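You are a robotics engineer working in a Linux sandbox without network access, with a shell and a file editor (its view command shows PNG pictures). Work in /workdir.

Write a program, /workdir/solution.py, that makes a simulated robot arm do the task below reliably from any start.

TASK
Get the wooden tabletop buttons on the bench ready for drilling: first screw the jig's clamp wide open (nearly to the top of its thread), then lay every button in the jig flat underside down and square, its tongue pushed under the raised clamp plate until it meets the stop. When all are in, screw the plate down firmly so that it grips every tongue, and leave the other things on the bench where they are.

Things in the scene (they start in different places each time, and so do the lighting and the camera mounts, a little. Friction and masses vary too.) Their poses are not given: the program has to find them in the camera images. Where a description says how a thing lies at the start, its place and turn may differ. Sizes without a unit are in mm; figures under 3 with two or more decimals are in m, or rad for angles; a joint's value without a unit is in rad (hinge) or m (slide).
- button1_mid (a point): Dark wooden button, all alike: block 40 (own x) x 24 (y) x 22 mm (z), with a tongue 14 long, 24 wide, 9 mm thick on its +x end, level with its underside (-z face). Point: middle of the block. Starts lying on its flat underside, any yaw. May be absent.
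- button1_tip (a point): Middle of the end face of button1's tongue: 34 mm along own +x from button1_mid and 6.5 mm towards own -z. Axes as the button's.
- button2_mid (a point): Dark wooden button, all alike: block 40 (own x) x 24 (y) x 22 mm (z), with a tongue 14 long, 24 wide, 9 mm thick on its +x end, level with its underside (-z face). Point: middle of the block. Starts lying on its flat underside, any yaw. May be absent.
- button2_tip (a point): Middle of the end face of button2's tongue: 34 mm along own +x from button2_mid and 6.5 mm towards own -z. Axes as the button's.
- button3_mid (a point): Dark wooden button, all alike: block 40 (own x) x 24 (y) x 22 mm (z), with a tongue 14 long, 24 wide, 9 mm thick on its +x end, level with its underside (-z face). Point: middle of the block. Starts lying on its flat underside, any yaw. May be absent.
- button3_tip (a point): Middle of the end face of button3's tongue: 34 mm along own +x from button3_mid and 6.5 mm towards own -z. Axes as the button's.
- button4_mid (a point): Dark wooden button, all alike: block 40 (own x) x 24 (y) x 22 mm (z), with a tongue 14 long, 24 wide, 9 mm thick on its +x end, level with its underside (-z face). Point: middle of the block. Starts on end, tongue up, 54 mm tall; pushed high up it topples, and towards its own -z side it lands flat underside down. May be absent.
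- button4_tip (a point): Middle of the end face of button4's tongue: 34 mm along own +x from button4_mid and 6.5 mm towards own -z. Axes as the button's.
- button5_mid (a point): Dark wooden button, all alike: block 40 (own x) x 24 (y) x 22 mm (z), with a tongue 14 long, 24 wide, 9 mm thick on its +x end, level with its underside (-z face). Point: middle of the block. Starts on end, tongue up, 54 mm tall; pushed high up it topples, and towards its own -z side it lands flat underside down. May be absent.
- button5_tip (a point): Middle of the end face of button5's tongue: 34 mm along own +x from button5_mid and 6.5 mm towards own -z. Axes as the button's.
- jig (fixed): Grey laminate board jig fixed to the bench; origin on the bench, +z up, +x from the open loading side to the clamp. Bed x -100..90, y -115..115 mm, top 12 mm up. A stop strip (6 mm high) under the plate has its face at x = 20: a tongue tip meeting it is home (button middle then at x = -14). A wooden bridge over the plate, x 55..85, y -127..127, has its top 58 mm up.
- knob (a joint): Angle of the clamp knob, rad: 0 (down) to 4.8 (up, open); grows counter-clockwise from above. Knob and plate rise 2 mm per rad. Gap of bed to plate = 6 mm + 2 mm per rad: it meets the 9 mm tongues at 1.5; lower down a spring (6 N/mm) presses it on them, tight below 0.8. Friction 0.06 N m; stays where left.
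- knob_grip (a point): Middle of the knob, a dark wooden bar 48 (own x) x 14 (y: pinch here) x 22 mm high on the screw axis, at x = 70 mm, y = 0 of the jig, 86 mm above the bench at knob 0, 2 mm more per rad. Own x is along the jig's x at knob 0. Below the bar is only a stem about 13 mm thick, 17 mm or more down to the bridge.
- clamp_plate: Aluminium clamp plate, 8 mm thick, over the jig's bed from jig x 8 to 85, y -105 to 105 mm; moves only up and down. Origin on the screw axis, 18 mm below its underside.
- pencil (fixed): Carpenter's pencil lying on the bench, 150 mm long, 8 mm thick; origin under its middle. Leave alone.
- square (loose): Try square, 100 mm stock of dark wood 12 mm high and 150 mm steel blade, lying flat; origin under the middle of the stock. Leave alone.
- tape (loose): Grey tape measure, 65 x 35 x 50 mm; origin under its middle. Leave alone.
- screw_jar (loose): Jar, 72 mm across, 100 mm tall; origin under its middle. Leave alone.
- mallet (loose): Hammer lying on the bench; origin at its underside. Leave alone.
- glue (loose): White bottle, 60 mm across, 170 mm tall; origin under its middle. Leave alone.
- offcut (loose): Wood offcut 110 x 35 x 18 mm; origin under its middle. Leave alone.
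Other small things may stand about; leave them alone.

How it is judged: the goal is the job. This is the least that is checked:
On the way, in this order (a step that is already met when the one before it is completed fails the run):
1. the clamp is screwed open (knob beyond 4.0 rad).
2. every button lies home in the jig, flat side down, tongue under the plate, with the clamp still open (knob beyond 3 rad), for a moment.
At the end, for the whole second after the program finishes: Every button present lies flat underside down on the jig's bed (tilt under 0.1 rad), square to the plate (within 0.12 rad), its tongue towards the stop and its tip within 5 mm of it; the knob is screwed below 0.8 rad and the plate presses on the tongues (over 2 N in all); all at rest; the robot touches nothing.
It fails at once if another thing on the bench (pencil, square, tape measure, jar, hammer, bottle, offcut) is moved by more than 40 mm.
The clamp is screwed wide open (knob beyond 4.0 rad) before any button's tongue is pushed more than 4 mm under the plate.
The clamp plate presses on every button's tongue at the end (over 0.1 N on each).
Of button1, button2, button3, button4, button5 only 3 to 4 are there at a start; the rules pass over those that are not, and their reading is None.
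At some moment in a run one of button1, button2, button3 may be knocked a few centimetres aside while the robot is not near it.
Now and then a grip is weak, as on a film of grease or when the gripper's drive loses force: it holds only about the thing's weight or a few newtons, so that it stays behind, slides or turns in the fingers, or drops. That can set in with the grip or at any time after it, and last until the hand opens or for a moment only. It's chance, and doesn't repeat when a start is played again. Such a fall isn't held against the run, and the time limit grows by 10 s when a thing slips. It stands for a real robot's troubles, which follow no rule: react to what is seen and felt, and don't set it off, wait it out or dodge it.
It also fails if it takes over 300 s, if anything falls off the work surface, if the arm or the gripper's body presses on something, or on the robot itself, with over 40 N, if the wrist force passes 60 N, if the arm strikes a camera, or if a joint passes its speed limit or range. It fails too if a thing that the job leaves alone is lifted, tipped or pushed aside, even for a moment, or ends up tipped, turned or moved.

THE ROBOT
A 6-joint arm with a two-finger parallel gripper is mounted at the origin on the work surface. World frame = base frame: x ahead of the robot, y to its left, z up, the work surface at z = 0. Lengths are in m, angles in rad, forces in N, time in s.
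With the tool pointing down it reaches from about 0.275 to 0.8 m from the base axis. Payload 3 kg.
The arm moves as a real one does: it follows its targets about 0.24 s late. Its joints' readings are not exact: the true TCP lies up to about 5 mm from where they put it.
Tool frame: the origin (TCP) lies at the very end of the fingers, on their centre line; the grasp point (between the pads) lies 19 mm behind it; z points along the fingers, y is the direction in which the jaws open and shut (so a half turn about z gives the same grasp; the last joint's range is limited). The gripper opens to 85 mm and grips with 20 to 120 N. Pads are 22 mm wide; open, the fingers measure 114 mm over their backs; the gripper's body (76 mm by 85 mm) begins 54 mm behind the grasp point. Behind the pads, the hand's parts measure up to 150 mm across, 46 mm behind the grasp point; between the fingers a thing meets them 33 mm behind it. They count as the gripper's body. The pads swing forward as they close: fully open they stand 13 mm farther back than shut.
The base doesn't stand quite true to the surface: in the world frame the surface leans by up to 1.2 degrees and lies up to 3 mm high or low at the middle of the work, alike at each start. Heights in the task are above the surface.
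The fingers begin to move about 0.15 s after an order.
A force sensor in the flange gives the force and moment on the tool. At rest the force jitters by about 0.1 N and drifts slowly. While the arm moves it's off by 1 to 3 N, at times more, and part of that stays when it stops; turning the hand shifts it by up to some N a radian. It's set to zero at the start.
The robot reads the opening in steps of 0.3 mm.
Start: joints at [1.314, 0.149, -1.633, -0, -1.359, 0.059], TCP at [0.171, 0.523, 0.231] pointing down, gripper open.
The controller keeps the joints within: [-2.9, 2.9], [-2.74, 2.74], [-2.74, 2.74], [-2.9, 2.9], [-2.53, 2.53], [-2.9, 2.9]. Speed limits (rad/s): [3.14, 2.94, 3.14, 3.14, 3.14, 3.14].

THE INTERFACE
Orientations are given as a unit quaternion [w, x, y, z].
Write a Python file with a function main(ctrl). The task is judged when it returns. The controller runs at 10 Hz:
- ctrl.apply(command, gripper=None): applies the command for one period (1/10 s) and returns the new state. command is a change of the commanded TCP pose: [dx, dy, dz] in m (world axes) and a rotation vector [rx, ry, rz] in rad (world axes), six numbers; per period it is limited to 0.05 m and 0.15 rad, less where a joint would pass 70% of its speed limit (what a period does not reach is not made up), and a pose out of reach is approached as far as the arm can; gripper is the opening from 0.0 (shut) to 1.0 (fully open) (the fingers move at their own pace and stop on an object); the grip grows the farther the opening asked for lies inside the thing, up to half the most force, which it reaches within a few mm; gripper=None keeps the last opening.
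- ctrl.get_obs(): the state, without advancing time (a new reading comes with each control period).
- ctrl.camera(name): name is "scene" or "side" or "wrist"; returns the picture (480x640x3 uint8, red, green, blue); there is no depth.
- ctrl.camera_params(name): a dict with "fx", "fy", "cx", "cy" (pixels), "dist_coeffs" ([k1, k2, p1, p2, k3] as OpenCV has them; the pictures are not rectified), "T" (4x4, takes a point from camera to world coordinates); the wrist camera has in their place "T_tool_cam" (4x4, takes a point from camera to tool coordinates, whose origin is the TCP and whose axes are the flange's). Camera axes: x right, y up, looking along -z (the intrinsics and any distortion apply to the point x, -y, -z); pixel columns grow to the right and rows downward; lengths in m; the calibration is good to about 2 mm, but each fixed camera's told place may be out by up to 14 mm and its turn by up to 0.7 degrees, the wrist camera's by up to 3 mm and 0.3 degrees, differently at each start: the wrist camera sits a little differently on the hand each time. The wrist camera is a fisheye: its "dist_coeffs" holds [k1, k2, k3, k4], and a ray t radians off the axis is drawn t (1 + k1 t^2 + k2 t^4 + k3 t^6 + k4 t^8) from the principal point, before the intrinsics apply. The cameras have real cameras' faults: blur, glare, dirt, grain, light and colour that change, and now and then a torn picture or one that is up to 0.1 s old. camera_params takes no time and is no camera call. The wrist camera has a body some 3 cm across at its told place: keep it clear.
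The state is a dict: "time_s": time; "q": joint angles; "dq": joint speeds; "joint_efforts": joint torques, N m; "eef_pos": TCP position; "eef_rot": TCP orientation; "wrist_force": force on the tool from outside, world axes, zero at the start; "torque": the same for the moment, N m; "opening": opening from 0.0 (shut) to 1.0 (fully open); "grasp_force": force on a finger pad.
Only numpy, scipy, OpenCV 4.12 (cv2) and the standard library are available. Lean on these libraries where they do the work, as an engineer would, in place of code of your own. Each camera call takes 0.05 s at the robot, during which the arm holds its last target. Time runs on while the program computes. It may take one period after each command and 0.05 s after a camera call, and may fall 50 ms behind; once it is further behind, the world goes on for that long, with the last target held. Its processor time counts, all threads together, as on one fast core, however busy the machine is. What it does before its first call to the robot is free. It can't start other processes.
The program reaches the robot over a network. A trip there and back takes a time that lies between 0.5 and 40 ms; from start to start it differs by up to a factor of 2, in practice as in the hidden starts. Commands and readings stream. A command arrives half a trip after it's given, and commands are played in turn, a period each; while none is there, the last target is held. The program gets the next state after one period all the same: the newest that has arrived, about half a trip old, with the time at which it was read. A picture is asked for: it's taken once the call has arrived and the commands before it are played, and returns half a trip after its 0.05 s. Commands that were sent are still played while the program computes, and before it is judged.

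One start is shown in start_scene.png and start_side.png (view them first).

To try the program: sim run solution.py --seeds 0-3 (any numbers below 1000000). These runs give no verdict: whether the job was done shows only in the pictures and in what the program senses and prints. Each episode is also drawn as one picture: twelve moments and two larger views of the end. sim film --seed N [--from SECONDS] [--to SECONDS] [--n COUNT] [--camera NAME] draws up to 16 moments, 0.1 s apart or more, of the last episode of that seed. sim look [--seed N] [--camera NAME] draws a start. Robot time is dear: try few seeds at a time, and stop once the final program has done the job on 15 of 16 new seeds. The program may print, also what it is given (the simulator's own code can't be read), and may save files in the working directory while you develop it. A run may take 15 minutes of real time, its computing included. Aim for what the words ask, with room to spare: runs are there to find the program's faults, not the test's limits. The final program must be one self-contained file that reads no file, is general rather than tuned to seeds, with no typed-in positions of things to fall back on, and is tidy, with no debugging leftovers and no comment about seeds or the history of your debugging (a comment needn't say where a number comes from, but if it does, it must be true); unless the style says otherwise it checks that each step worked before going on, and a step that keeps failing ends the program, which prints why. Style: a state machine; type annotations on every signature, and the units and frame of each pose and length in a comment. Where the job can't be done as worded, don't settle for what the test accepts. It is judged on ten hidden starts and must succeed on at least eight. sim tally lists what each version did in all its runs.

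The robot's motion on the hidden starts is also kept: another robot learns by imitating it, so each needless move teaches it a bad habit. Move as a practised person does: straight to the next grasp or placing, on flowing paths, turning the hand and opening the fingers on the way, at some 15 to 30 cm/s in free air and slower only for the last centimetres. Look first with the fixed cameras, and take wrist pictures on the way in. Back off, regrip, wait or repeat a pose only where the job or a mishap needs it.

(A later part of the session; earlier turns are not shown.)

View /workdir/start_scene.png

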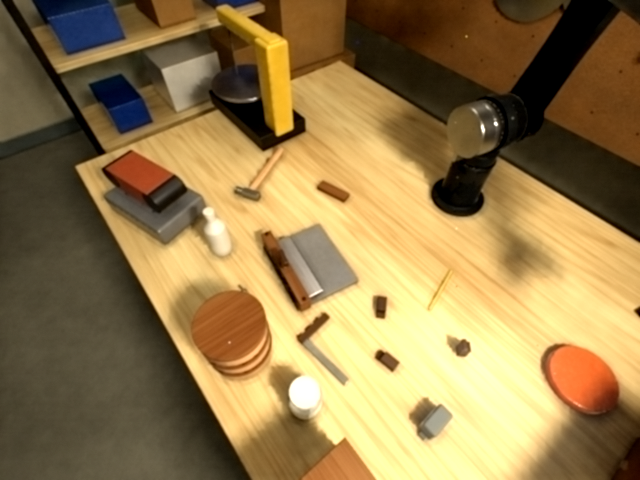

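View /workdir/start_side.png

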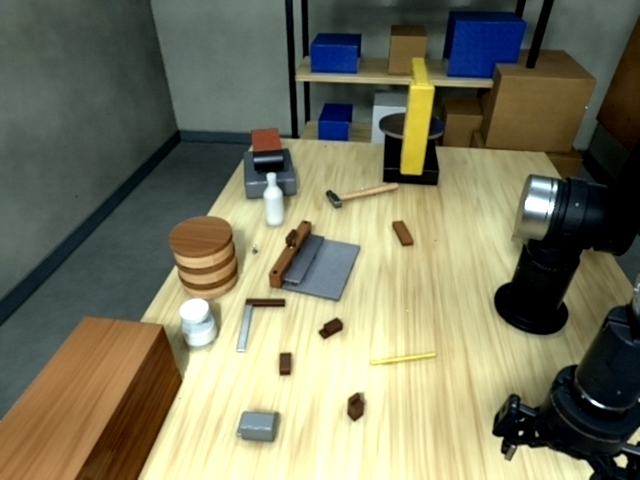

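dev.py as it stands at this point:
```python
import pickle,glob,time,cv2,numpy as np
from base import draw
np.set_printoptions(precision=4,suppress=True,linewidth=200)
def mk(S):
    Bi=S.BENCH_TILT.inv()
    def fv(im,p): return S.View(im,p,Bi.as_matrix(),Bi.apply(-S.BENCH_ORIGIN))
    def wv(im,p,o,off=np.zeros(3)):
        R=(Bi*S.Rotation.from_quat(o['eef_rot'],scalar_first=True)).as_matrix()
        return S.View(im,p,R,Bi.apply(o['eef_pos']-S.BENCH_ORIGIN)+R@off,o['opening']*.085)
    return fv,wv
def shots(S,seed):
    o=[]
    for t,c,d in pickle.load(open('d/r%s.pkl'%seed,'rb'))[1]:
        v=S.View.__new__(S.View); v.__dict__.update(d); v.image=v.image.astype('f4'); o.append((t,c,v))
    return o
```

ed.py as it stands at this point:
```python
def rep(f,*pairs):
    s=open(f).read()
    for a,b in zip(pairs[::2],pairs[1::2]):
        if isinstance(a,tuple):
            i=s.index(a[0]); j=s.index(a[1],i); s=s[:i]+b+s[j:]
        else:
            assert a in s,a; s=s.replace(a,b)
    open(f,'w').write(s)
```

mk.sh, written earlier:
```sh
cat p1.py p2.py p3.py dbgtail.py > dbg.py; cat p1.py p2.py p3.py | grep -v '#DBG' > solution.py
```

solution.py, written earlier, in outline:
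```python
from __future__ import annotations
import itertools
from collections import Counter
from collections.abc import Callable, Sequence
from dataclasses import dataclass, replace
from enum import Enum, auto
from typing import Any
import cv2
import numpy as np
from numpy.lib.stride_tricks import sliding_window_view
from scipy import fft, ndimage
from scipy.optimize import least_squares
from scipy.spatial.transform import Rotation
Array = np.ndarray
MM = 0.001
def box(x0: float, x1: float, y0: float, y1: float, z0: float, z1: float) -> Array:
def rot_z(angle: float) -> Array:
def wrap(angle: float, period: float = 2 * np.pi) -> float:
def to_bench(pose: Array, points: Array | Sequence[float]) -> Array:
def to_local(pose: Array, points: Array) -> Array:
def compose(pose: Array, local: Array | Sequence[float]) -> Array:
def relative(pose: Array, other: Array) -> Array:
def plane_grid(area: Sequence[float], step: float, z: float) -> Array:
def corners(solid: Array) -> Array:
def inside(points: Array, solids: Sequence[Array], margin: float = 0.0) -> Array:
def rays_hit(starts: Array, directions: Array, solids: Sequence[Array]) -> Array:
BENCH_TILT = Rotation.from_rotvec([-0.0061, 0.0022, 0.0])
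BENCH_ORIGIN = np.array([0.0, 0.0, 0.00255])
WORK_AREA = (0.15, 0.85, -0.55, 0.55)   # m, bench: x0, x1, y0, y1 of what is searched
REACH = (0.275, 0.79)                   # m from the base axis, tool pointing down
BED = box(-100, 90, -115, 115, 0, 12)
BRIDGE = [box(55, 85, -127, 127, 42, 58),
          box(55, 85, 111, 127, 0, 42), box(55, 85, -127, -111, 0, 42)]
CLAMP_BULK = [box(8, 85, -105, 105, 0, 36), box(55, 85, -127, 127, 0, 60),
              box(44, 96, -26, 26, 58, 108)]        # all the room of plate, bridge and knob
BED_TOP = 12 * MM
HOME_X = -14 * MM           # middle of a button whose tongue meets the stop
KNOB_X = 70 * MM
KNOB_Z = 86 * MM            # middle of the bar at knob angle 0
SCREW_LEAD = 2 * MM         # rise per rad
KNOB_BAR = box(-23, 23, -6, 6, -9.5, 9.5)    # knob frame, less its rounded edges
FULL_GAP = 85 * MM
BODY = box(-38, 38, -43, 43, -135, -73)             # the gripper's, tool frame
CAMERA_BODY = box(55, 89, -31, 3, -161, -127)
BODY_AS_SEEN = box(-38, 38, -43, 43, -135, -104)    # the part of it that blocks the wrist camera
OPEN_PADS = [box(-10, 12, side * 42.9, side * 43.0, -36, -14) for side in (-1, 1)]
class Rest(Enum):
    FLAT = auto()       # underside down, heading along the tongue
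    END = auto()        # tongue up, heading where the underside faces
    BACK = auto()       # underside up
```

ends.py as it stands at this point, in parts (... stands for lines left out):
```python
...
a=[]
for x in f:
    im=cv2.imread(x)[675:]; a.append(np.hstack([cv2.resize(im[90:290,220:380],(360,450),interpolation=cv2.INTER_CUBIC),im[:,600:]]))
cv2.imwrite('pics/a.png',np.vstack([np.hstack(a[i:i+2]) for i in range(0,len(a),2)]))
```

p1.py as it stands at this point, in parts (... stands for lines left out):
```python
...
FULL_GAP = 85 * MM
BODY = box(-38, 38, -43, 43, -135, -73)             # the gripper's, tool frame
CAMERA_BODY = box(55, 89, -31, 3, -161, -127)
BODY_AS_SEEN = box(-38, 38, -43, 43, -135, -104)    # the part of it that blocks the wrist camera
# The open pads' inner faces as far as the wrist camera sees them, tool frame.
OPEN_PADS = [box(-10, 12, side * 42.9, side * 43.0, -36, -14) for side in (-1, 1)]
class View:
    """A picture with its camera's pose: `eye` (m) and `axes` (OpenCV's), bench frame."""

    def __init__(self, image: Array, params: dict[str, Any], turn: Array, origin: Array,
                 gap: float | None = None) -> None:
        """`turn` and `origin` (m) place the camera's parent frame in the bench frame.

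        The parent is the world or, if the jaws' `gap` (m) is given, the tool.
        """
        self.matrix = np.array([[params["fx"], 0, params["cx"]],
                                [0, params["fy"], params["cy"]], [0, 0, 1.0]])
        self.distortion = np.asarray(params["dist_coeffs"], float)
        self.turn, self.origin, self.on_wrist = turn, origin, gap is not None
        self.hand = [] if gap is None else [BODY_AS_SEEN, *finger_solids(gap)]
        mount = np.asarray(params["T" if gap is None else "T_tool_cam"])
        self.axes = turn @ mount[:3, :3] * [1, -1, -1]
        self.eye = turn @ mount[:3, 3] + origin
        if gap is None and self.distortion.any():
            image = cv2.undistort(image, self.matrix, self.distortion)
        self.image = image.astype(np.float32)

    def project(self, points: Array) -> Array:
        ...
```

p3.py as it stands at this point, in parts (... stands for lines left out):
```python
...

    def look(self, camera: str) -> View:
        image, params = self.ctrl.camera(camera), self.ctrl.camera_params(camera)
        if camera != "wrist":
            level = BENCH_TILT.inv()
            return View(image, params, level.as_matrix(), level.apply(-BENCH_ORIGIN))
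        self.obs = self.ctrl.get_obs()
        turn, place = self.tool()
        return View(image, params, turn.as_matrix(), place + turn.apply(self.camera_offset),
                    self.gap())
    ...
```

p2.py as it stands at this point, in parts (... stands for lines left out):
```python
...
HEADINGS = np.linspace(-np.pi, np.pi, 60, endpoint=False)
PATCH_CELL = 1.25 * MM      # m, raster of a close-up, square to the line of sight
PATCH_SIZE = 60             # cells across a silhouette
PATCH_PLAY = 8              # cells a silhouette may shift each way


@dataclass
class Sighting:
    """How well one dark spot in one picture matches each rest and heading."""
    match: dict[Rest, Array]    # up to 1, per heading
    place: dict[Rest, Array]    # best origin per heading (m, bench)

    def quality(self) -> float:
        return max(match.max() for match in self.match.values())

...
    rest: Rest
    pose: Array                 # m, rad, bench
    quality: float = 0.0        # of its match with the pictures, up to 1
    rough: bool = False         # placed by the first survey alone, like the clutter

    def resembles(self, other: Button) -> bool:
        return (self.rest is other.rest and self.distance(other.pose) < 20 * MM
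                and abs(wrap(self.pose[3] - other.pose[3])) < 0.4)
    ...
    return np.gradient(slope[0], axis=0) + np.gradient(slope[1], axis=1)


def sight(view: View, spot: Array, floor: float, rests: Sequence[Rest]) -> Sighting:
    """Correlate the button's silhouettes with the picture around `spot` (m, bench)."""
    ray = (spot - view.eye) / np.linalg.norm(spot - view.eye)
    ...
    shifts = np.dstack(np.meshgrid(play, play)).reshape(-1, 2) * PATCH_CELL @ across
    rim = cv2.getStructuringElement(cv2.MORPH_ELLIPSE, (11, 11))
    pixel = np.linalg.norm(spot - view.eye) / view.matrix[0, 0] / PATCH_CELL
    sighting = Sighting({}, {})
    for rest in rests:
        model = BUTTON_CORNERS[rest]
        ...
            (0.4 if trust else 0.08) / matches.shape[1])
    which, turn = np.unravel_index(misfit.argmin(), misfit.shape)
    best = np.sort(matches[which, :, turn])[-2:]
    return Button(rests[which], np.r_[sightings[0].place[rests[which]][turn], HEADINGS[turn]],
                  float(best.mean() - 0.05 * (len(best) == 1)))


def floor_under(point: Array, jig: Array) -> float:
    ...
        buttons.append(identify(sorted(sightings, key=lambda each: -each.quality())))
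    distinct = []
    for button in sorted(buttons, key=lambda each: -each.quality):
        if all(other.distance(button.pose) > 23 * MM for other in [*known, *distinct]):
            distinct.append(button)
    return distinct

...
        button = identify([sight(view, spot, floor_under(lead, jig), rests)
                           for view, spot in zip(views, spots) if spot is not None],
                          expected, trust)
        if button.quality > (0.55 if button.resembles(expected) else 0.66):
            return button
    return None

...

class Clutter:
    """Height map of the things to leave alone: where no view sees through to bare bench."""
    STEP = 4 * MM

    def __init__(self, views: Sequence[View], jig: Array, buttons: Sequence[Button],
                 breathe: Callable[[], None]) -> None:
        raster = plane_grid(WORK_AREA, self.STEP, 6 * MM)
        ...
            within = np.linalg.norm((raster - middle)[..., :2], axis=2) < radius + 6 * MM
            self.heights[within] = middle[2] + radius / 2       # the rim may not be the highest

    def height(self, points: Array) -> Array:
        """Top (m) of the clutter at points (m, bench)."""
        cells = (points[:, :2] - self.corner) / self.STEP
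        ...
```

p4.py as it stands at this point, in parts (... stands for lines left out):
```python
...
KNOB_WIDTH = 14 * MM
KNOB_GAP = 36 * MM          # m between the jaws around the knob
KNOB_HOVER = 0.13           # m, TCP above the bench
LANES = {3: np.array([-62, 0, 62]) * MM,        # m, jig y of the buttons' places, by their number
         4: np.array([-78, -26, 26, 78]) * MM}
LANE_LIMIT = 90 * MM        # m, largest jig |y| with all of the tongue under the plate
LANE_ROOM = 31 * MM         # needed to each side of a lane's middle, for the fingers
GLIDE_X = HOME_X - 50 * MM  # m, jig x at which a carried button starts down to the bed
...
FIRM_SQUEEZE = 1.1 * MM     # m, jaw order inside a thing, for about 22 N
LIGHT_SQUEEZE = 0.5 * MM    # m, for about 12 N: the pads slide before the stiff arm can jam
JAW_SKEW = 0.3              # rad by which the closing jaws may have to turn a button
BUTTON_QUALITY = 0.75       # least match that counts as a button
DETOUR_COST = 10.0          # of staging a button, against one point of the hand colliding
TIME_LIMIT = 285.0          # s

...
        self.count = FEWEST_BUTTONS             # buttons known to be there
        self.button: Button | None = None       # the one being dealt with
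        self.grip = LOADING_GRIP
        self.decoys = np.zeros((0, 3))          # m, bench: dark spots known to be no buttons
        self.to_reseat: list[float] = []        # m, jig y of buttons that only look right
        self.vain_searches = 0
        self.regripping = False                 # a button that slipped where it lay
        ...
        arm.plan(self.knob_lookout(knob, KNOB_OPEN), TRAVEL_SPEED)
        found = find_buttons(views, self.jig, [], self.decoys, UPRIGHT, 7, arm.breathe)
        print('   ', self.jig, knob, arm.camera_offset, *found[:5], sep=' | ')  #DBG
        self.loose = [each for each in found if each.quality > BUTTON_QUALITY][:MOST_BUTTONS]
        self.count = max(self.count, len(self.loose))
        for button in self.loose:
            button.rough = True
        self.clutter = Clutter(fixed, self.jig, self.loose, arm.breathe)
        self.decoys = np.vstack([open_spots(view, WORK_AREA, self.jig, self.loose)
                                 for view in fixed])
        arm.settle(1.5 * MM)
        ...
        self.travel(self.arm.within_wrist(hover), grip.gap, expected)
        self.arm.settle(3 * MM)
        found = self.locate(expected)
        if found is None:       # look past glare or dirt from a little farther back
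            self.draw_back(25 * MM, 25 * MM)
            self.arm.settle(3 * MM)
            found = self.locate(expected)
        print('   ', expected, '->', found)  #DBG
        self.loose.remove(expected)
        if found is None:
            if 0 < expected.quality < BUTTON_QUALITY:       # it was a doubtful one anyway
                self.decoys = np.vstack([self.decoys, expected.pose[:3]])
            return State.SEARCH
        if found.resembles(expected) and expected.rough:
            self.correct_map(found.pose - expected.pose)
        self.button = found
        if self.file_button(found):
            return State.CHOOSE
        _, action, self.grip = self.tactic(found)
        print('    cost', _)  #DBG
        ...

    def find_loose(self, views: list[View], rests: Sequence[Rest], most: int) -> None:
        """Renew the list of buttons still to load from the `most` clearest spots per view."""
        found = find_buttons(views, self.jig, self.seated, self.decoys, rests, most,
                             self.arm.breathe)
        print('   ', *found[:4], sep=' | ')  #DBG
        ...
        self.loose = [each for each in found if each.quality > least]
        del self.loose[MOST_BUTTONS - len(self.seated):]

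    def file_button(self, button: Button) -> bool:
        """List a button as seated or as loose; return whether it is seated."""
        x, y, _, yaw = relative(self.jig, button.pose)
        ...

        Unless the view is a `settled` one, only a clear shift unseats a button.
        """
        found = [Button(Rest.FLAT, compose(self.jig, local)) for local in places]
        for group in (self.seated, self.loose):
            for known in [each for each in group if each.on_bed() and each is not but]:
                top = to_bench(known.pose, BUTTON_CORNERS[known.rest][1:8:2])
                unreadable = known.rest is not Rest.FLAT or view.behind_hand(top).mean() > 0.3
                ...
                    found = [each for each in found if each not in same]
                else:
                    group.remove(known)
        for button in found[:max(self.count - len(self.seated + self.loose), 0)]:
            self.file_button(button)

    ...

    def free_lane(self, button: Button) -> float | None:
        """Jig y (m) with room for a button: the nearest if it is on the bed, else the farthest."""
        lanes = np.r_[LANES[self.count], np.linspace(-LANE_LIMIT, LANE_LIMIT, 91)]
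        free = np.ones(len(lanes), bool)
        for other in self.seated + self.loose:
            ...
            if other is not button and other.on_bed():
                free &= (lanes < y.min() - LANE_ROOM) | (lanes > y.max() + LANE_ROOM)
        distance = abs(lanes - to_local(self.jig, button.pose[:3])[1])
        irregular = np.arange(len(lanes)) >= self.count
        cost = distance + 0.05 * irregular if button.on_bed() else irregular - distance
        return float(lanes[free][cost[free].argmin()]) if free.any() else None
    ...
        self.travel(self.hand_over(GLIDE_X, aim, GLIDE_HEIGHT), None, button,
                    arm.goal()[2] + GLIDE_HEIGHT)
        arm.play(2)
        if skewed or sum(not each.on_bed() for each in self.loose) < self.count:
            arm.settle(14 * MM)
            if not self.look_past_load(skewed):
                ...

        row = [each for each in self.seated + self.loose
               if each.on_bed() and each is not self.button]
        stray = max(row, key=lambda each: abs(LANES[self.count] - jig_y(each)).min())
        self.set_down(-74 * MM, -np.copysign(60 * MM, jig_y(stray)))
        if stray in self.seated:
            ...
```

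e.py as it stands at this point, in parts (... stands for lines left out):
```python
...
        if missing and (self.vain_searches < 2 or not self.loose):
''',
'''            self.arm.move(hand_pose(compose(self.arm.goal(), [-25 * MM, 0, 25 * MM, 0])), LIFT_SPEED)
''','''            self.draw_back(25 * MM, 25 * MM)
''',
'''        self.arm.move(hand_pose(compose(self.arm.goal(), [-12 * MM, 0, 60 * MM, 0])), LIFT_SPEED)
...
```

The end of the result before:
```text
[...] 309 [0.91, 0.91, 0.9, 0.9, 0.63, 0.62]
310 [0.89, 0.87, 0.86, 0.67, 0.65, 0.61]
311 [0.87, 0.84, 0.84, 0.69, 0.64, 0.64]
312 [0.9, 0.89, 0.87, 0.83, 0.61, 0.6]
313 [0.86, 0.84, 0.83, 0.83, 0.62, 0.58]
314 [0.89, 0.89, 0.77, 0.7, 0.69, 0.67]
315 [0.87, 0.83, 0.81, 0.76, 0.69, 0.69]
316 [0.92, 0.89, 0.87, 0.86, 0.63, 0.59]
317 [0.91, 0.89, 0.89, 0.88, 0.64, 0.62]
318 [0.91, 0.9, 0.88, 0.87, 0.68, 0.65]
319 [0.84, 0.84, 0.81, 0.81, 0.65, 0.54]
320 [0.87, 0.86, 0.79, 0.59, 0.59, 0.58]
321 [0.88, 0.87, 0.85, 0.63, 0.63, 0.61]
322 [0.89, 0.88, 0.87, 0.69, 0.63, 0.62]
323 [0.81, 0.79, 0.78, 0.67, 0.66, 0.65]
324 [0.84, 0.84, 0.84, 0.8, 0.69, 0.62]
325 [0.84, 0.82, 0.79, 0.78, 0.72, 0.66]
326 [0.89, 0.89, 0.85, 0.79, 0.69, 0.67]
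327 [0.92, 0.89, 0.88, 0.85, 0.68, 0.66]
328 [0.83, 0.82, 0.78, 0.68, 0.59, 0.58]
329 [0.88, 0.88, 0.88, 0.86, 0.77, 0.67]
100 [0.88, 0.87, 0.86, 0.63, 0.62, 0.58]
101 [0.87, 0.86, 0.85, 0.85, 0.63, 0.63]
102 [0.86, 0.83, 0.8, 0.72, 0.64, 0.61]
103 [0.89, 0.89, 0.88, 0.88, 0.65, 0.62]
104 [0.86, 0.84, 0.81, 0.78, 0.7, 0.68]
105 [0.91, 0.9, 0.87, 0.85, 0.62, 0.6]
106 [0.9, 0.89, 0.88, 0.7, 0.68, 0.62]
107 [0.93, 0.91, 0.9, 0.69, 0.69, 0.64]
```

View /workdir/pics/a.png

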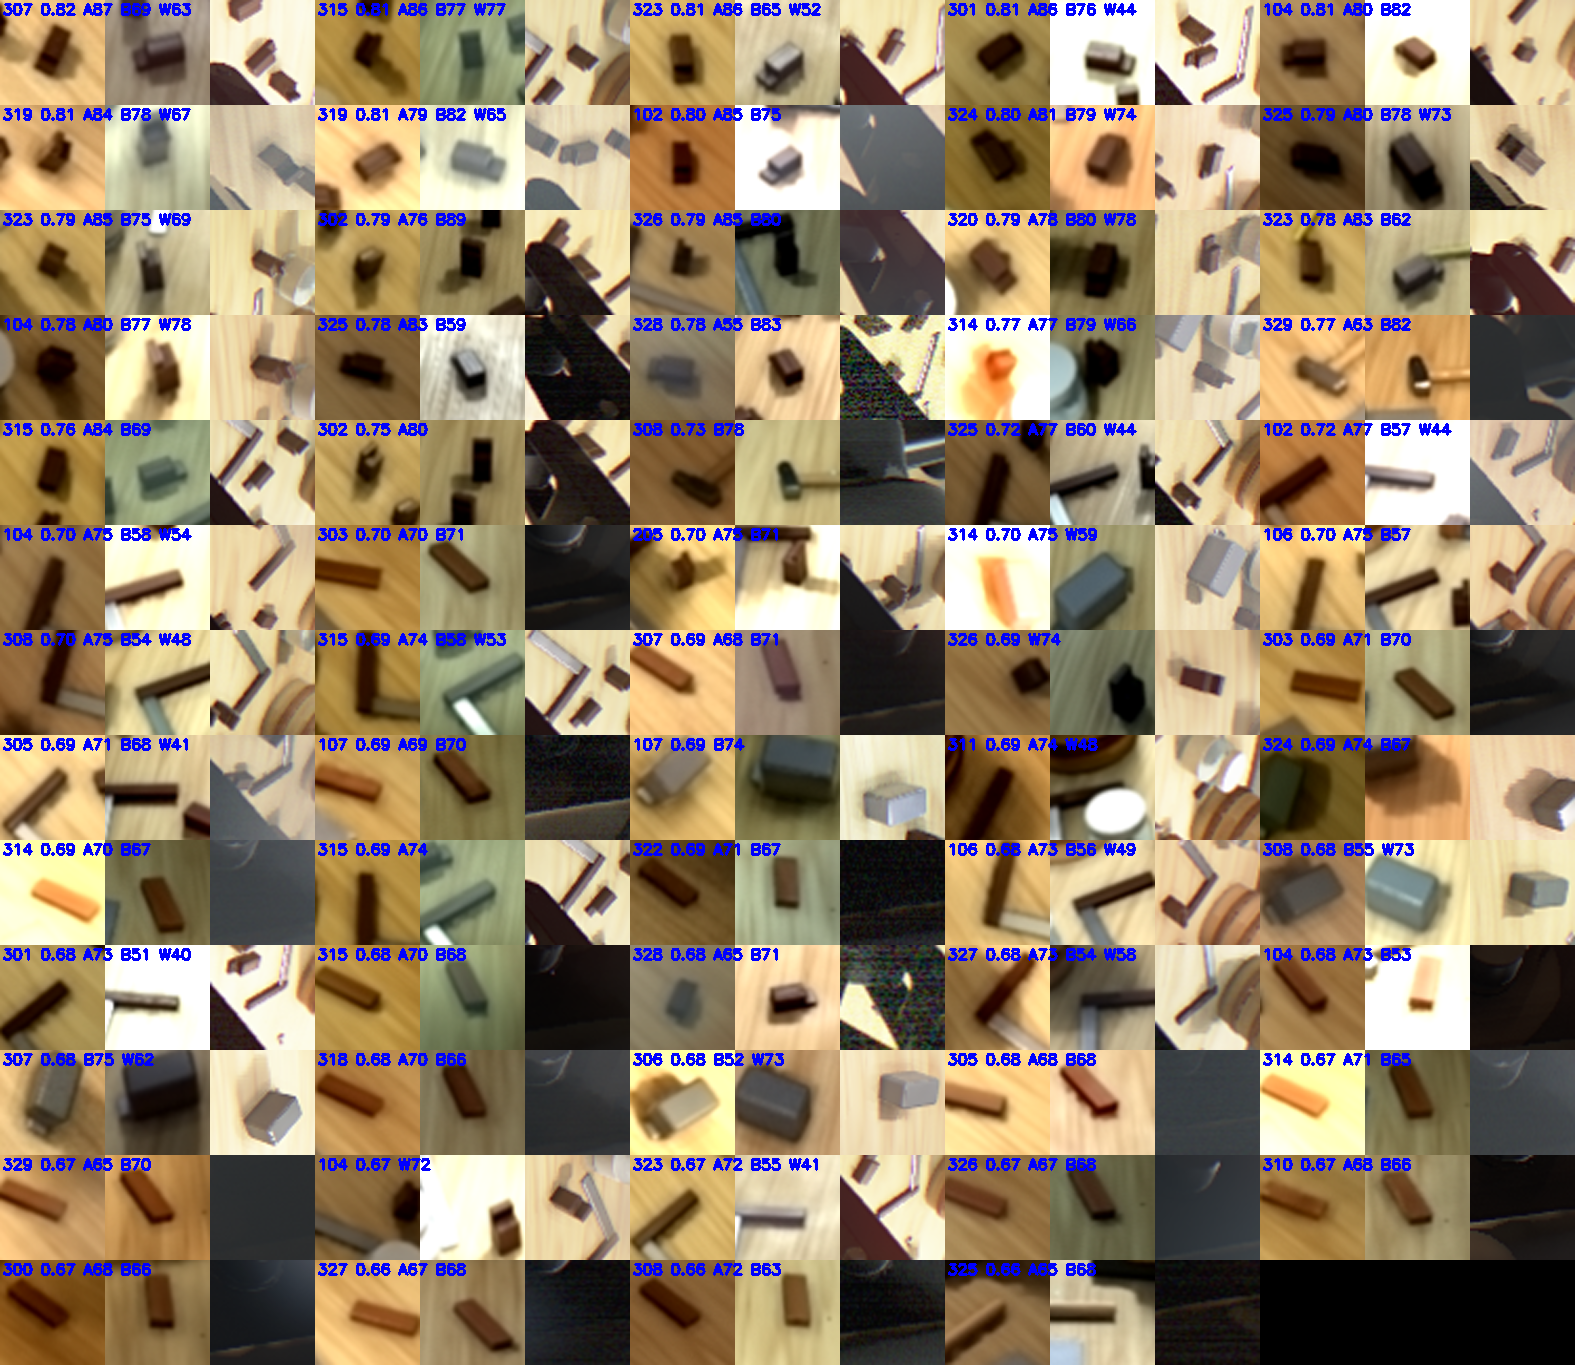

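```bash
cd /workdir && cat > t17.py <<'E'
from dev import *
import solution as S
from solution import *
from multiprocessing import Pool
def length(view,spot):
    ray = (spot - view.eye) / np.linalg.norm(spot - view.eye)
    across = np.linalg.svd(ray[None])[2][1:]
    cells=np.dstack(np.meshgrid(*[np.arange(-45,46)]*2))
    g=lightness(view,spot+2*MM*cells@across); core=np.linalg.norm(cells,axis=2)<5.5
    wood=np.percentile(g[core],60); ground=np.percentile(g,65)
    lab,_=ndimage.label(ndimage.binary_opening(g<wood+.35*(ground-wood),iterations=2))
    l=np.bincount(lab[core])[1:]
    if not len(l): return 0
    return 4*cv2.minEnclosingCircle(np.argwhere(lab==l.argmax()+1).astype('f4'))[1]
def one(seed):
    V=[v for t,c,v in shots(S,seed)]
    views=V[:3]; poses,_=find_jig(views[:2]); jig=np.mean(poses,0)
    for v,p in zip(views,poses): v.eye+=(jig-p)[:3]
    F=find_buttons(views,jig,[],np.zeros((0,3)),UPRIGHT,7,lambda:None)
    SP=[open_spots(v,WORK_AREA,jig,[]) for v in V]
    tiles=[]
    for b in F:
        if .55<b.quality:
            row=[];Q=[];L=[]
            for v,sp in zip(V,SP):
                s=nearest_spot(sp,b.pose,.032)
                Q.append(0 if s is None else sight(v,s,0,UPRIGHT).quality()); L.append(0 if s is None else length(v,s))
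                p=v.project(b.pose[None,:3]+[0,0,.015])[0]; im=cv2.resize(cv2.getRectSubPix(v.image.astype('u1'),(50,50),tuple(p)),(75,75),interpolation=cv2.INTER_CUBIC)
                cv2.putText(im,'%.0f %.0f'%(100*Q[-1],L[-1]),(2,72),0,.45,(0,0,255),1); row.append(im)
            im=np.hstack(row); cv2.putText(im,'%s %.2f '%(seed,b.quality),(2,12),0,.45,(0,0,255),1); im[:,-2:]=0; tiles.append((b.quality,im,seed,b.pose,Q,L))
    return tiles
T=sum(Pool(4).map(one,[205,*range(300,330)]),[])
pickle.dump(T,open('d/cand.pkl','wb'))
T=[t[1] for t in sorted(T,key=lambda t:-t[0]) if .6<t[0]<.83][:100]
while len(T)%5:T.append(T[0]*0)
cv2.imwrite('pics/a.png',np.vstack([np.hstack(T[i:i+5]) for i in range(0,len(T),5)])[...,::-1])
E
OMP_NUM_THREADS=1 python3 t17.py; python3 -c "
import pickle,numpy as np
T=pickle.load(open('d/cand.pkl','rb')); G=[t for t in T if t[0]>.8]
print(np.percentile([t[4] for t in G],[2,10,25,50,90],axis=0).round(2)); print(np.percentile([t[5] for t in G],[10,50,90,98,100],axis=0).round())"
```

View /workdir/pics/a.png

```text
[[0.79 0.64 0.   0.   0.  ]
 [0.82 0.79 0.   0.   0.  ]
 [0.85 0.84 0.   0.   0.  ]
 [0.87 0.87 0.46 0.75 0.61]
 [0.91 0.92 0.87 0.86 0.84]]
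[[ 44.  48.   0.   0.   0.]
 [ 54.  55.  38.  48.  30.]
 [ 62.  61.  57.  58.  58.]
 [ 70.  72.  95.  64.  70.]
 [ 85. 101. 146.  65. 110.]]
```

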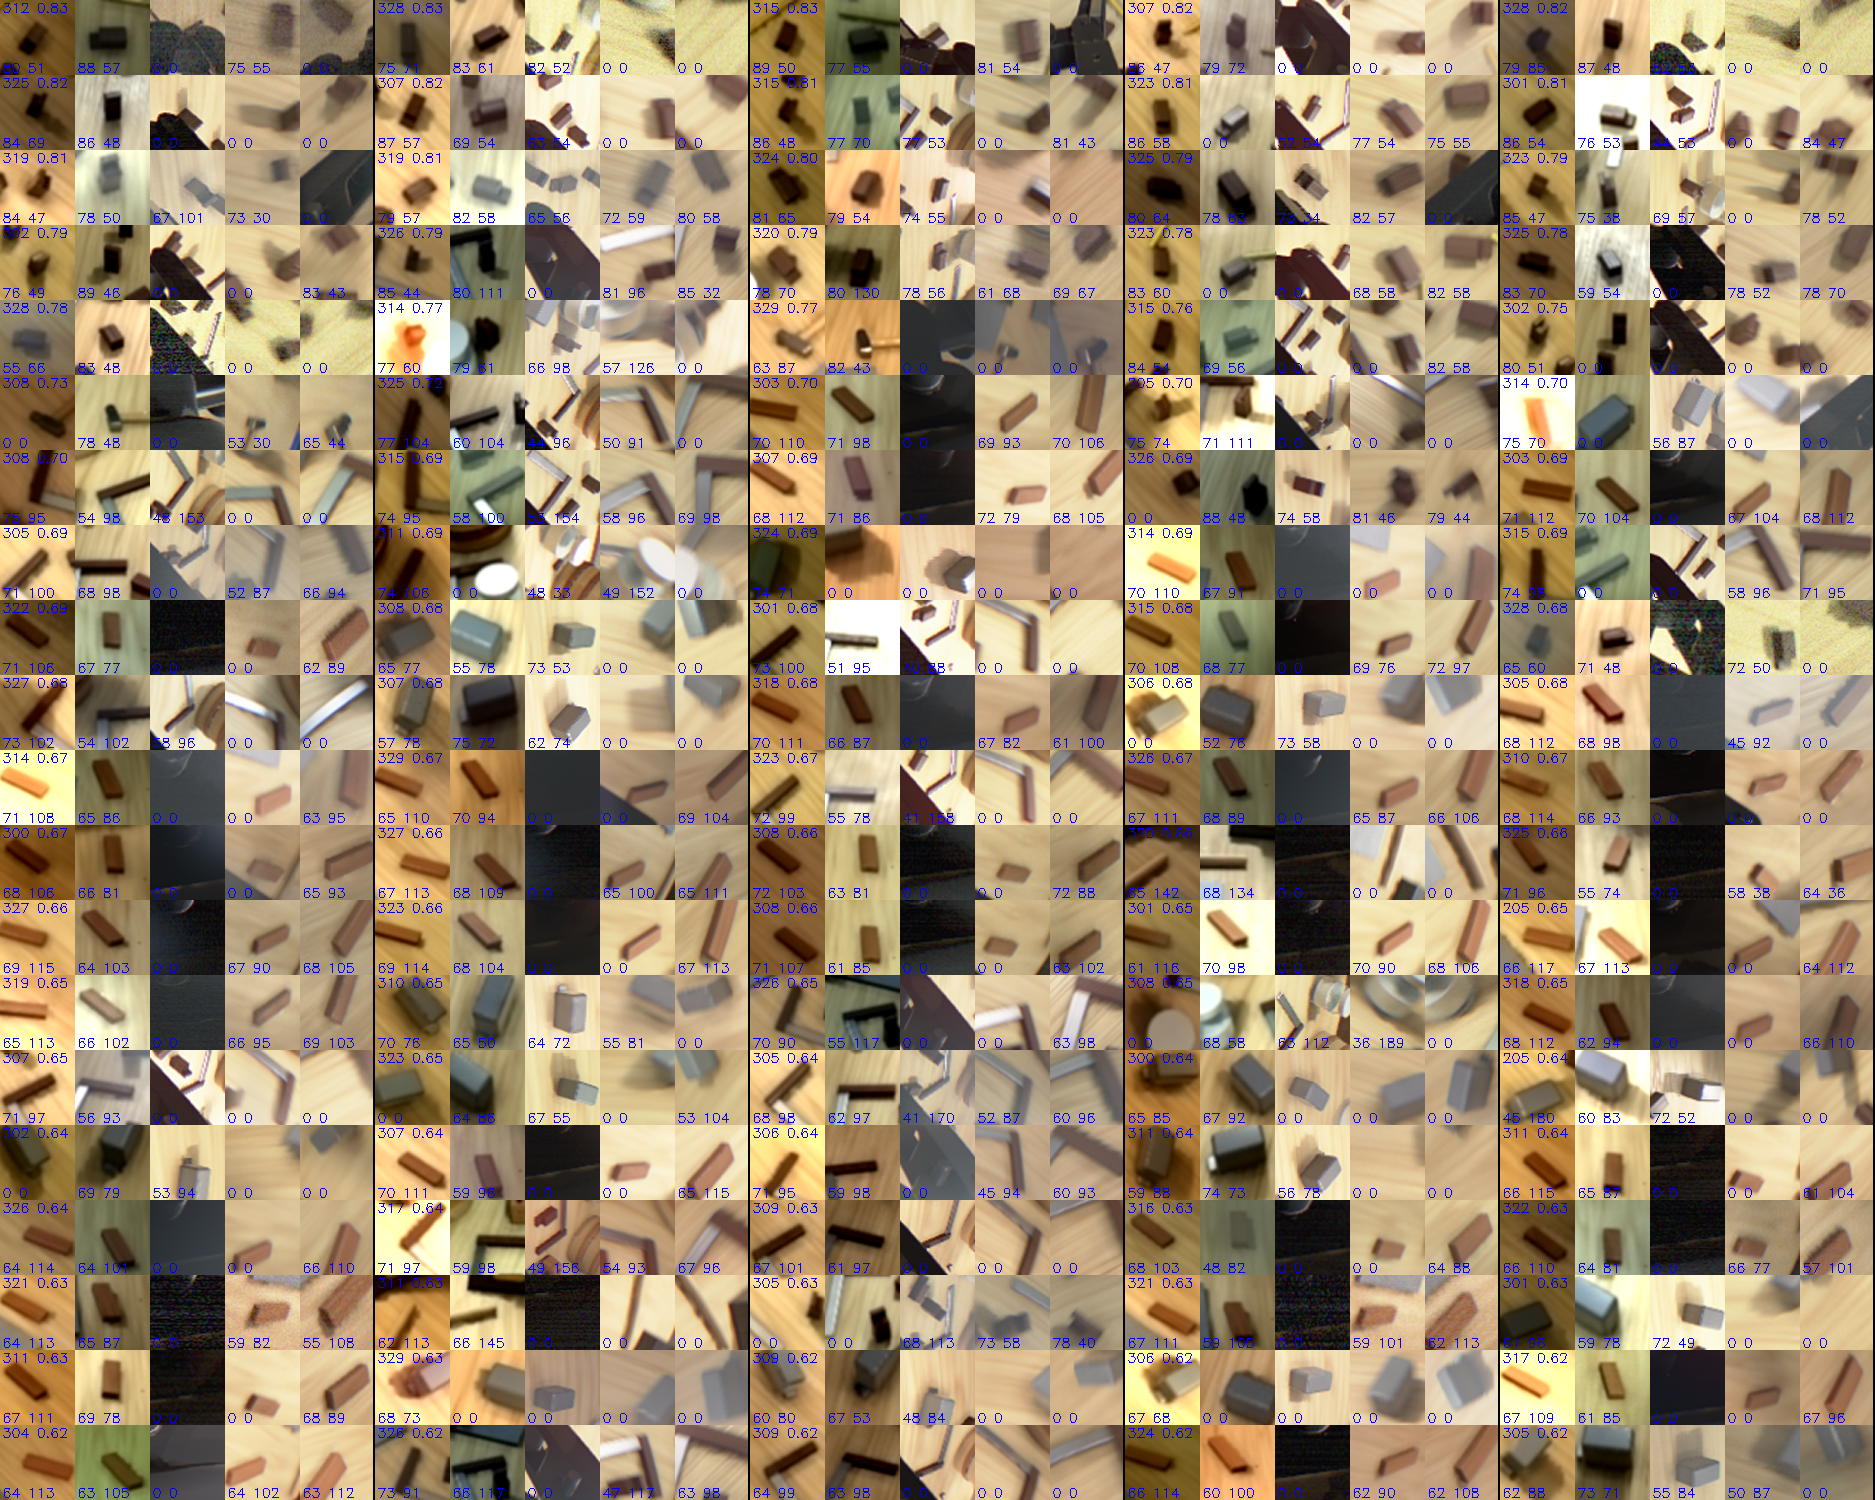

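```bash
cd /workdir && cat > e.py <<'E'
from ed import rep
rep('p1.py',
('''    def __init__(self, image: Array, params''','''        self.image = image.astype'''),
'''    def __init__(self, image: Array, params: dict[str, Any], turn: Array, origin: Array,
                 gap: float) -> None:
        """`turn` and `origin` (m) place the tool in the bench frame; `gap` (m) is the jaws'."""
        self.matrix = np.array([[params["fx"], 0, params["cx"]],
                                [0, params["fy"], params["cy"]], [0, 0, 1.0]])
        self.distortion = np.asarray(params["dist_coeffs"], float)
        self.turn, self.origin, self.on_wrist = turn, origin, "T_tool_cam" in params
        if self.on_wrist:
            self.hand = [BODY_AS_SEEN, *finger_solids(gap)]
        else:
            self.hand = [box(-25, 25, -gap / 2 / MM - 30, gap / 2 / MM + 30, -50, 5), HAND_BULK]
            turn, origin = BENCH_TILT.inv().as_matrix(), BENCH_TILT.inv().apply(-BENCH_ORIGIN)
            image = cv2.undistort(image, self.matrix, self.distortion)
        mount = np.asarray(params["T_tool_cam" if self.on_wrist else "T"])
        self.axes = turn @ mount[:3, :3] * [1, -1, -1]
        self.eye = turn @ mount[:3, 3] + origin
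''',
'''BODY_AS_SEEN = box''','''HAND_BULK = box(-55, 95, -80, 80, -350, -50)        # all the room of the hand and the wrist
BODY_AS_SEEN = box''')
rep('p3.py',('''        if camera != "wrist":''','''        self.obs = self.ctrl.get_obs()
        turn'''),'')
rep('p2.py',
'''PATCH_PLAY = 8              # cells a silhouette may shift each way
''','''PATCH_PLAY = 8              # cells a silhouette may shift each way
CERTAIN, LIKELY, POSSIBLE = 0.80, 0.75, 0.63    # match from which a spot is that much a button
''',
'''# best origin per heading (m, bench)
''','''# best origin per heading (m, bench)
    length: float               # m, of the dark patch that the spot is part of
''',
'''like the clutter
''','''like the clutter
    doubtful: bool = False      # may yet turn out to be something else
''',
'''def sight(view''','''def patch_length(view: View, spot: Array, across: Array) -> float:
    """Length (m) of the dark patch at `spot` (m, bench) in the plane of the two axes `across`."""
    cell = 2 * MM
    cells = np.dstack(np.meshgrid(*[np.arange(-45, 46)] * 2))
    green = lightness(view, spot + cell * cells @ across)
    core = np.linalg.norm(cells, axis=2) < 5.5
    dark = green < 0.65 * np.percentile(green[core], 60) + 0.35 * np.percentile(green, 65)
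    dark[dark] = ~view.behind_hand(spot + cell * cells[dark] @ across)
    labels, _ = ndimage.label(ndimage.binary_opening(dark, iterations=2))
    if not labels[core].any():
        return np.inf
    patch = np.argwhere(labels == 1 + np.bincount(labels[core])[1:].argmax())
    return 2 * cell * cv2.minEnclosingCircle(np.float32(patch))[1]


def sight(view''',
'Sighting({}, {})','Sighting({}, {}, patch_length(view, spot, across))',
'''    return Button(rests[which], np.r_[sightings[0].place[rests[which]][turn], HEADINGS[turn]],
                  float(best.mean() - 0.05 * (len(best) == 1)))
''','''    too_long = np.clip((min(each.length for each in sightings) - 66 * MM) / (150 * MM), 0, 0.2)
    if len(sightings) == 1 and bias: print('    L%.0f q%.2f' % (sightings[0].length * 1e3, best.mean() - .05), end='')  #DBG
    return Button(rests[which], np.r_[sightings[0].place[rests[which]][turn], HEADINGS[turn]],
                  float(best.mean() - 0.05 * (len(best) == 1) - too_long))
''',
'''        if all(other.distance(button.pose) > 23 * MM for other in [*known, *distinct]):
''','''        button.doubtful = button.quality < CERTAIN
        apart = 23 * MM if button.quality > LIKELY else 42 * MM
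        if all(other.distance(button.pose) > apart for other in [*known, *distinct]):
''',
'''        if button.quality > (0.55 if button.resembles(expected) else 0.66):
''','''        if (button.quality > (0.55 if button.resembles(expected) else 0.66)
                and all(other.distance(button.pose) > 18 * MM for other in known)):
''',
'''    def height(self, points''','''    def erase(self, button: Button) -> None:
        """Take a thing off the map that has turned out to be a button."""
        raster = plane_grid(WORK_AREA, self.STEP, button.pose[2])
        raster[..., :2] += self.corner - raster[0, 0, :2]
        own = inside(to_local(button.pose, raster), BUTTON[button.rest], 22 * MM)
        self.heights[own & (self.heights < self.TALL)] = 0.0

    def height(self, points''',
'''    STEP = 4 * MM
''','''    STEP = 4 * MM
    TALL = 95 * MM      # m; no button shows up on the map as high as this
''')
rep('p4.py','''BUTTON_QUALITY = 0.75       # least match that counts as a button
''','',
'''LANES = {3: np.array([-62, 0, 62]) * MM,        # m, jig y of the buttons' places, by their number
         4: np.array([-78, -26, 26, 78]) * MM}
''','''LANES = np.array([-78, -26, 26, 78]) * MM   # m, jig y of the buttons' places
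''','np.r_[LANES[self.count],','np.r_[LANES,','abs(LANES[self.count] -','abs(LANES -','np.arange(len(lanes)) >= self.count','np.arange(len(lanes)) >= len(LANES)',
'''dark spots known to be no buttons
''','''dark spots taken for other things
        self.refuted = np.zeros((0, 3))         # m, bench: those shown to be so by a close look
''',
('''        self.loose = [each for each in found if each.quality > BUTTON_QUALITY]''','''        self.decoys = np.vstack([open'''),
'''        certain = [each for each in found[:MOST_BUTTONS] if not each.doubtful]
        self.clutter = Clutter(fixed, self.jig, certain, arm.breathe)
        self.loose = self.plausible(found, POSSIBLE)[:MOST_BUTTONS]
        self.count = max(self.count, len(certain))
        for button in self.loose:
            button.rough = True
''',
'''        if found is None:       # look past''','''        if found is None and expected.quality > LIKELY or found is None and not expected.doubtful:       # look past''',
('''        if found is None and expected.quality > LIKELY''','''            self.draw_back(25'''),
'''        needed = len(self.loose + self.seated) <= self.count or expected.quality > LIKELY
        if found is None and (needed or not expected.doubtful):
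            # Look past glare or dirt from a little farther back.
''',
('''        if found is None:
            if 0 <''','''        if found.resembles(expected) and'''),
'''        if found is None and expected.doubtful:
            self.refuted = np.vstack([self.refuted, expected.pose[:3]])
            return State.CHOOSE
        if found is None:
            return State.SEARCH
        if expected.doubtful and expected.rough:
            self.clutter.erase(expected)
''',
'''        if self.file_button(found):
            return''','''        seated = self.file_button(found)
        self.count = max(self.count, self.accounted_for()) if expected.doubtful else self.count
        if seated:
            return''',
'''        self.count = max(self.count, self.accounted_for()) if expected.doubtful else self.count
''','''        if expected.doubtful:
            self.count = max(self.count, self.accounted_for())
''',
('''        found = find_buttons(views, self.jig, self.seated''','''    def file_button'''),
'''        decoys = self.refuted if self.vain_searches > 1 else np.vstack([self.refuted, self.decoys])
        found = find_buttons(views, self.jig, self.seated, decoys, rests, most, self.arm.breathe)
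        print('   ', *found[:4], sep=' | ')  #DBG
        found = self.plausible(found, np.interp(self.vain_searches, [0, 3], [LIKELY, POSSIBLE]))
        unvisited = [each for each in self.loose if each.rough and each.doubtful
                     and all(other.distance(each.pose) > 45 * MM for other in found)]
        self.loose = (found + unvisited)[:MOST_BUTTONS - len(self.seated)]

    def plausible(self, buttons: Sequence[Button], least: float) -> list[Button]:
        """Those with a match over `least` that are not where something tall stands."""
        return [each for each in buttons if each.quality > least and not (
            each.doubtful and self.clutter.height(each.pose[None])[0] > Clutter.TALL)]

    def accounted_for(self) -> int:
        return sum(not each.doubtful for each in self.seated + self.loose)

''',
'''        found = [Button(Rest.FLAT, compose(self.jig, local)) for local in places]
''','''        found = [Button(Rest.FLAT, compose(self.jig, local)) for local in places]
        most = max(self.count, self.accounted_for())
''',
'found[:max(self.count - len(self.seated + self.loose), 0)]','found[:most - self.accounted_for()]',
'''sum(not each.on_bed() for each in self.loose) < self.count:''','''sum(not each.on_bed() for each in self.loose) < self.count:''',
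'if skewed or sum(not','if skewed or self.seated or sum(not')
E
python3 e.py; sh mk.sh; sed -n '/^class View/,/def project/p' p1.py; sed -n '/def look(/,/def calib/p' p3.py;  sed -n '/def survey/,/def topple/p' p4.py
cat > t18.py <<'E'
from dev import *
import solution as S
from solution import *
from multiprocessing import Pool
def one(seed):
    views=[v for t,c,v in shots(S,seed)][:3]; poses,_=find_jig(views[:2]); jig=np.mean(poses,0)
    for v,p in zip(views,poses): v.eye+=(jig-p)[:3]
    F=find_buttons(views,jig,[],np.zeros((0,3)),UPRIGHT,7,lambda:None)
    C=Clutter(views[:2],jig,[b for b in F if not b.doubtful],lambda:None)
    return seed,sum(not b.doubtful for b in F),['%s %.0f %.0f q%.2f h%.0f'%(b.rest.name,*b.pose[:2]*1e3,b.quality,C.height(b.pose[None])[0]*1e3) for b in F if b.doubtful and b.quality>.6]
for r in Pool(4).map(one,[205,*range(300,330),*range(100,108)]): print(*r)
E
OMP_NUM_THREADS=1 python3 t18.py
```

```text
class View:
    """A picture with its camera's pose: `eye` (m) and `axes` (OpenCV's), bench frame."""

    def __init__(self, image: Array, params: dict[str, Any], turn: Array, origin: Array,
                 gap: float) -> None:
        """`turn` and `origin` (m) place the tool in the bench frame; `gap` (m) is the jaws'."""
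        self.matrix = np.array([[params["fx"], 0, params["cx"]],
                                [0, params["fy"], params["cy"]], [0, 0, 1.0]])
        self.distortion = np.asarray(params["dist_coeffs"], float)
        self.turn, self.origin, self.on_wrist = turn, origin, "T_tool_cam" in params
        if self.on_wrist:
            self.hand = [BODY_AS_SEEN, *finger_solids(gap)]
        else:
            self.hand = [box(-25, 25, -gap / 2 / MM - 30, gap / 2 / MM + 30, -50, 5), HAND_BULK]
            turn, origin = BENCH_TILT.inv().as_matrix(), BENCH_TILT.inv().apply(-BENCH_ORIGIN)
            image = cv2.undistort(image, self.matrix, self.distortion)
        mount = np.asarray(params["T_tool_cam" if self.on_wrist else "T"])
        self.axes = turn @ mount[:3, :3] * [1, -1, -1]
        self.eye = turn @ mount[:3, 3] + origin
        self.image = image.astype(np.float32)

    def project(self, points: Array) -> Array:
    def look(self, camera: str) -> View:
        image, params = self.ctrl.camera(camera), self.ctrl.camera_params(camera)
        self.obs = self.ctrl.get_obs()
        turn, place = self.tool()
        return View(image, params, turn.as_matrix(), place + turn.apply(self.camera_offset),
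                    self.gap())

    def calibrate_camera(self) -> None:
    def survey(self) -> State:
        arm = self.arm
        arm.calibrate_camera()
        views = [arm.look(name) for name in ("scene", "side", "wrist")]
        fixed = views[:2]
        poses, support = find_jig(fixed)
        if support < 0.43:
            return State.SURVEY
        self.jig = np.mean(poses, axis=0)
        self.jig_as_seen = dict(zip(("scene", "side"), poses))
        for view, pose in zip(fixed, poses):
            view.eye += (self.jig - pose)[:3]
        knob, _ = read_knob(fixed, self.jig, self.knob)
        arm.gap_order = KNOB_GAP
        arm.plan(self.knob_lookout(knob, KNOB_OPEN), TRAVEL_SPEED)
        found = find_buttons(views, self.jig, [], self.decoys, UPRIGHT, 7, arm.breathe)
        print('   ', self.jig, knob, arm.camera_offset, *found[:5], sep=' | ')  #DBG
        certain = [each for each in found[:MOST_BUTTONS] if not each.doubtful]
        self.clutter = Clutter(fixed, self.jig, certain, arm.breathe)
        self.loose = self.plausible(found, POSSIBLE)[:MOST_BUTTONS]
        self.count = max(self.count, len(certain))
        for button in self.loose:
            button.rough = True
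        self.decoys = np.vstack([open_spots(view, WORK_AREA, self.jig, self.loose)
                                 for view in fixed])
        arm.settle(1.5 * MM)
        view, jig = self.look_at_jig(30 * MM)
        self.correct_map(jig - self.jig)
        self.decoys[:, :2] += (jig - self.jig)[:2]
        self.jig = jig * [1, 1, 0, 1]
        self.update_knob(view, jig)
        return State.OPEN_CLAMP

    def open_clamp(self) -> State:
        self.turn_knob(KNOB_OPEN)
        self.update_knob(*self.look_at_jig(6 * MM))
        return State.CHOOSE if self.knob > KNOB_OPEN_ENOUGH else State.OPEN_CLAMP

    def choose(self) -> State:
        missing = len(self.loose + self.seated) < self.count
        if missing and (self.vain_searches < 2 or not self.loose):
            return State.SEARCH
        if self.loose:
            self.button = min(self.loose, key=lambda each: (
                not each.on_bed(), self.tactic(each)[0] // DETOUR_COST, each.distance(self.jig)))
            return State.INSPECT
        views = self.fixed_views() if self.count < MOST_BUTTONS else []
        self.travel(at_height(self.knob_hand(self.knob, KNOB_TIGHT), KNOB_HOVER), KNOB_GAP)
        self.find_loose(views, UPRIGHT, 2)
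        return State.CHOOSE if self.loose else State.CLOSE_CLAMP

    def inspect(self) -> State:
        expected = self.button
        _, _, grip = self.tactic(expected)
        yaw = self.arm.within_wrist(grip.hand(expected.pose))[3]
        back, up = (30 * MM, 78 * MM) if expected.rest is Rest.END else (16 * MM, 58 * MM)
        hover = hand_pose(compose(np.r_[expected.pose[:3], yaw], [-back, 0, up, 0]))
        hover[2] += np.clip(self.intrusion(hover, grip.gap, 12 * MM, expected).max(), 0, 60 * MM)
        self.travel(self.arm.within_wrist(hover), grip.gap, expected)
        self.arm.settle(3 * MM)
        found = self.locate(expected)
        needed = len(self.loose + self.seated) <= self.count or expected.quality > LIKELY
        if found is None and (needed or not expected.doubtful):
            # Look past glare or dirt from a little farther back.
            self.draw_back(25 * MM, 25 * MM)
            self.arm.settle(3 * MM)
            found = self.locate(expected)
        print('   ', expected, '->', found)  #DBG
        self.loose.remove(expected)
        if found is None and expected.doubtful:
            self.refuted = np.vstack([self.refuted, expected.pose[:3]])
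            return State.CHOOSE
        if found is None:
            return State.SEARCH
        if expected.doubtful and expected.rough:
            self.clutter.erase(expected)
        if found.resembles(expected) and expected.rough:
            self.correct_map(found.pose - expected.pose)
        self.button = found
        seated = self.file_button(found)
        if expected.doubtful:
            self.count = max(self.count, self.accounted_for())
        if seated:
            return State.CHOOSE
        _, action, self.grip = self.tactic(found)
        print('    cost', _)  #DBG
        return action if found.distance(expected.pose) < 30 * MM else State.INSPECT

    def topple(self) -> State:
205 2 ['END 616 82 q0.65 h40', 'END 565 399 q0.64 h20']
300 4 []
301 4 ['FLAT 632 53 q0.68 h40', 'END 547 439 q0.63 h50']
302 2 ['END 510 151 q0.79 h40', 'END 509 81 q0.75 h40']
303 4 []
304 4 []
305 4 ['FLAT 625 54 q0.69 h20']
306 4 ['FLAT 523 376 q0.68 h60']
307 4 ['FLAT 574 411 q0.64 h60']
308 4 ['FLAT 535 -490 q0.73 h20', 'FLAT 525 375 q0.68 h70', 'FLAT 765 173 q0.65 h20']
309 4 ['END 534 420 q0.62 h20']
310 3 ['FLAT 510 426 q0.65 h90']
311 3 ['FLAT 762 102 q0.69 h90']
312 4 ['FLAT 659 59 q0.61 h20']
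313 4 ['FLAT 679 72 q0.62 h20']
314 2 ['END 586 277 q0.77 h60', 'FLAT 506 359 q0.67 h40']
315 3 ['FLAT 615 112 q0.76 h40', 'FLAT 576 185 q0.69 h20', 'FLAT 326 -246 q0.61 h20']
316 4 []
317 4 []
318 4 []
319 4 []
320 2 ['FLAT 632 230 q0.79 h40']
321 3 ['FLAT 683 62 q0.61 h50']
322 3 ['FLAT 680 51 q0.62 h20', 'FLAT 266 -262 q0.61 h40']
323 1 ['END 674 240 q0.79 h10', 'FLAT 472 191 q0.78 h20', 'FLAT 645 24 q0.67 h0', 'END 556 427 q0.65 h50']
324 3 ['FLAT 625 217 q0.80 h10', 'FLAT 510 458 q0.67 h0']
325 2 ['FLAT 354 357 q0.79 h40', 'FLAT 496 87 q0.78 h20', 'FLAT 260 -240 q0.61 h10']
326 3 ['END 497 60 q0.79 h20']
327 4 ['FLAT 693 59 q0.68 h20']
328 2 ['FLAT 592 72 q0.78 h40', 'FLAT 449 75 q0.68 h20']
329 4 ['FLAT 567 -401 q0.77 h0']
100 3 []
101 4 []
102 3 []
103 4 ['FLAT 297 -244 q0.61 h20']
104 3 ['END 553 424 q0.78 h20', 'FLAT 282 -177 q0.68 h50', 'FLAT 577 297 q0.67 h0', 'END 416 316 q0.60 h0']
105 4 []
106 3 []
107 3 ['FLAT 520 442 q0.66 h80']
```

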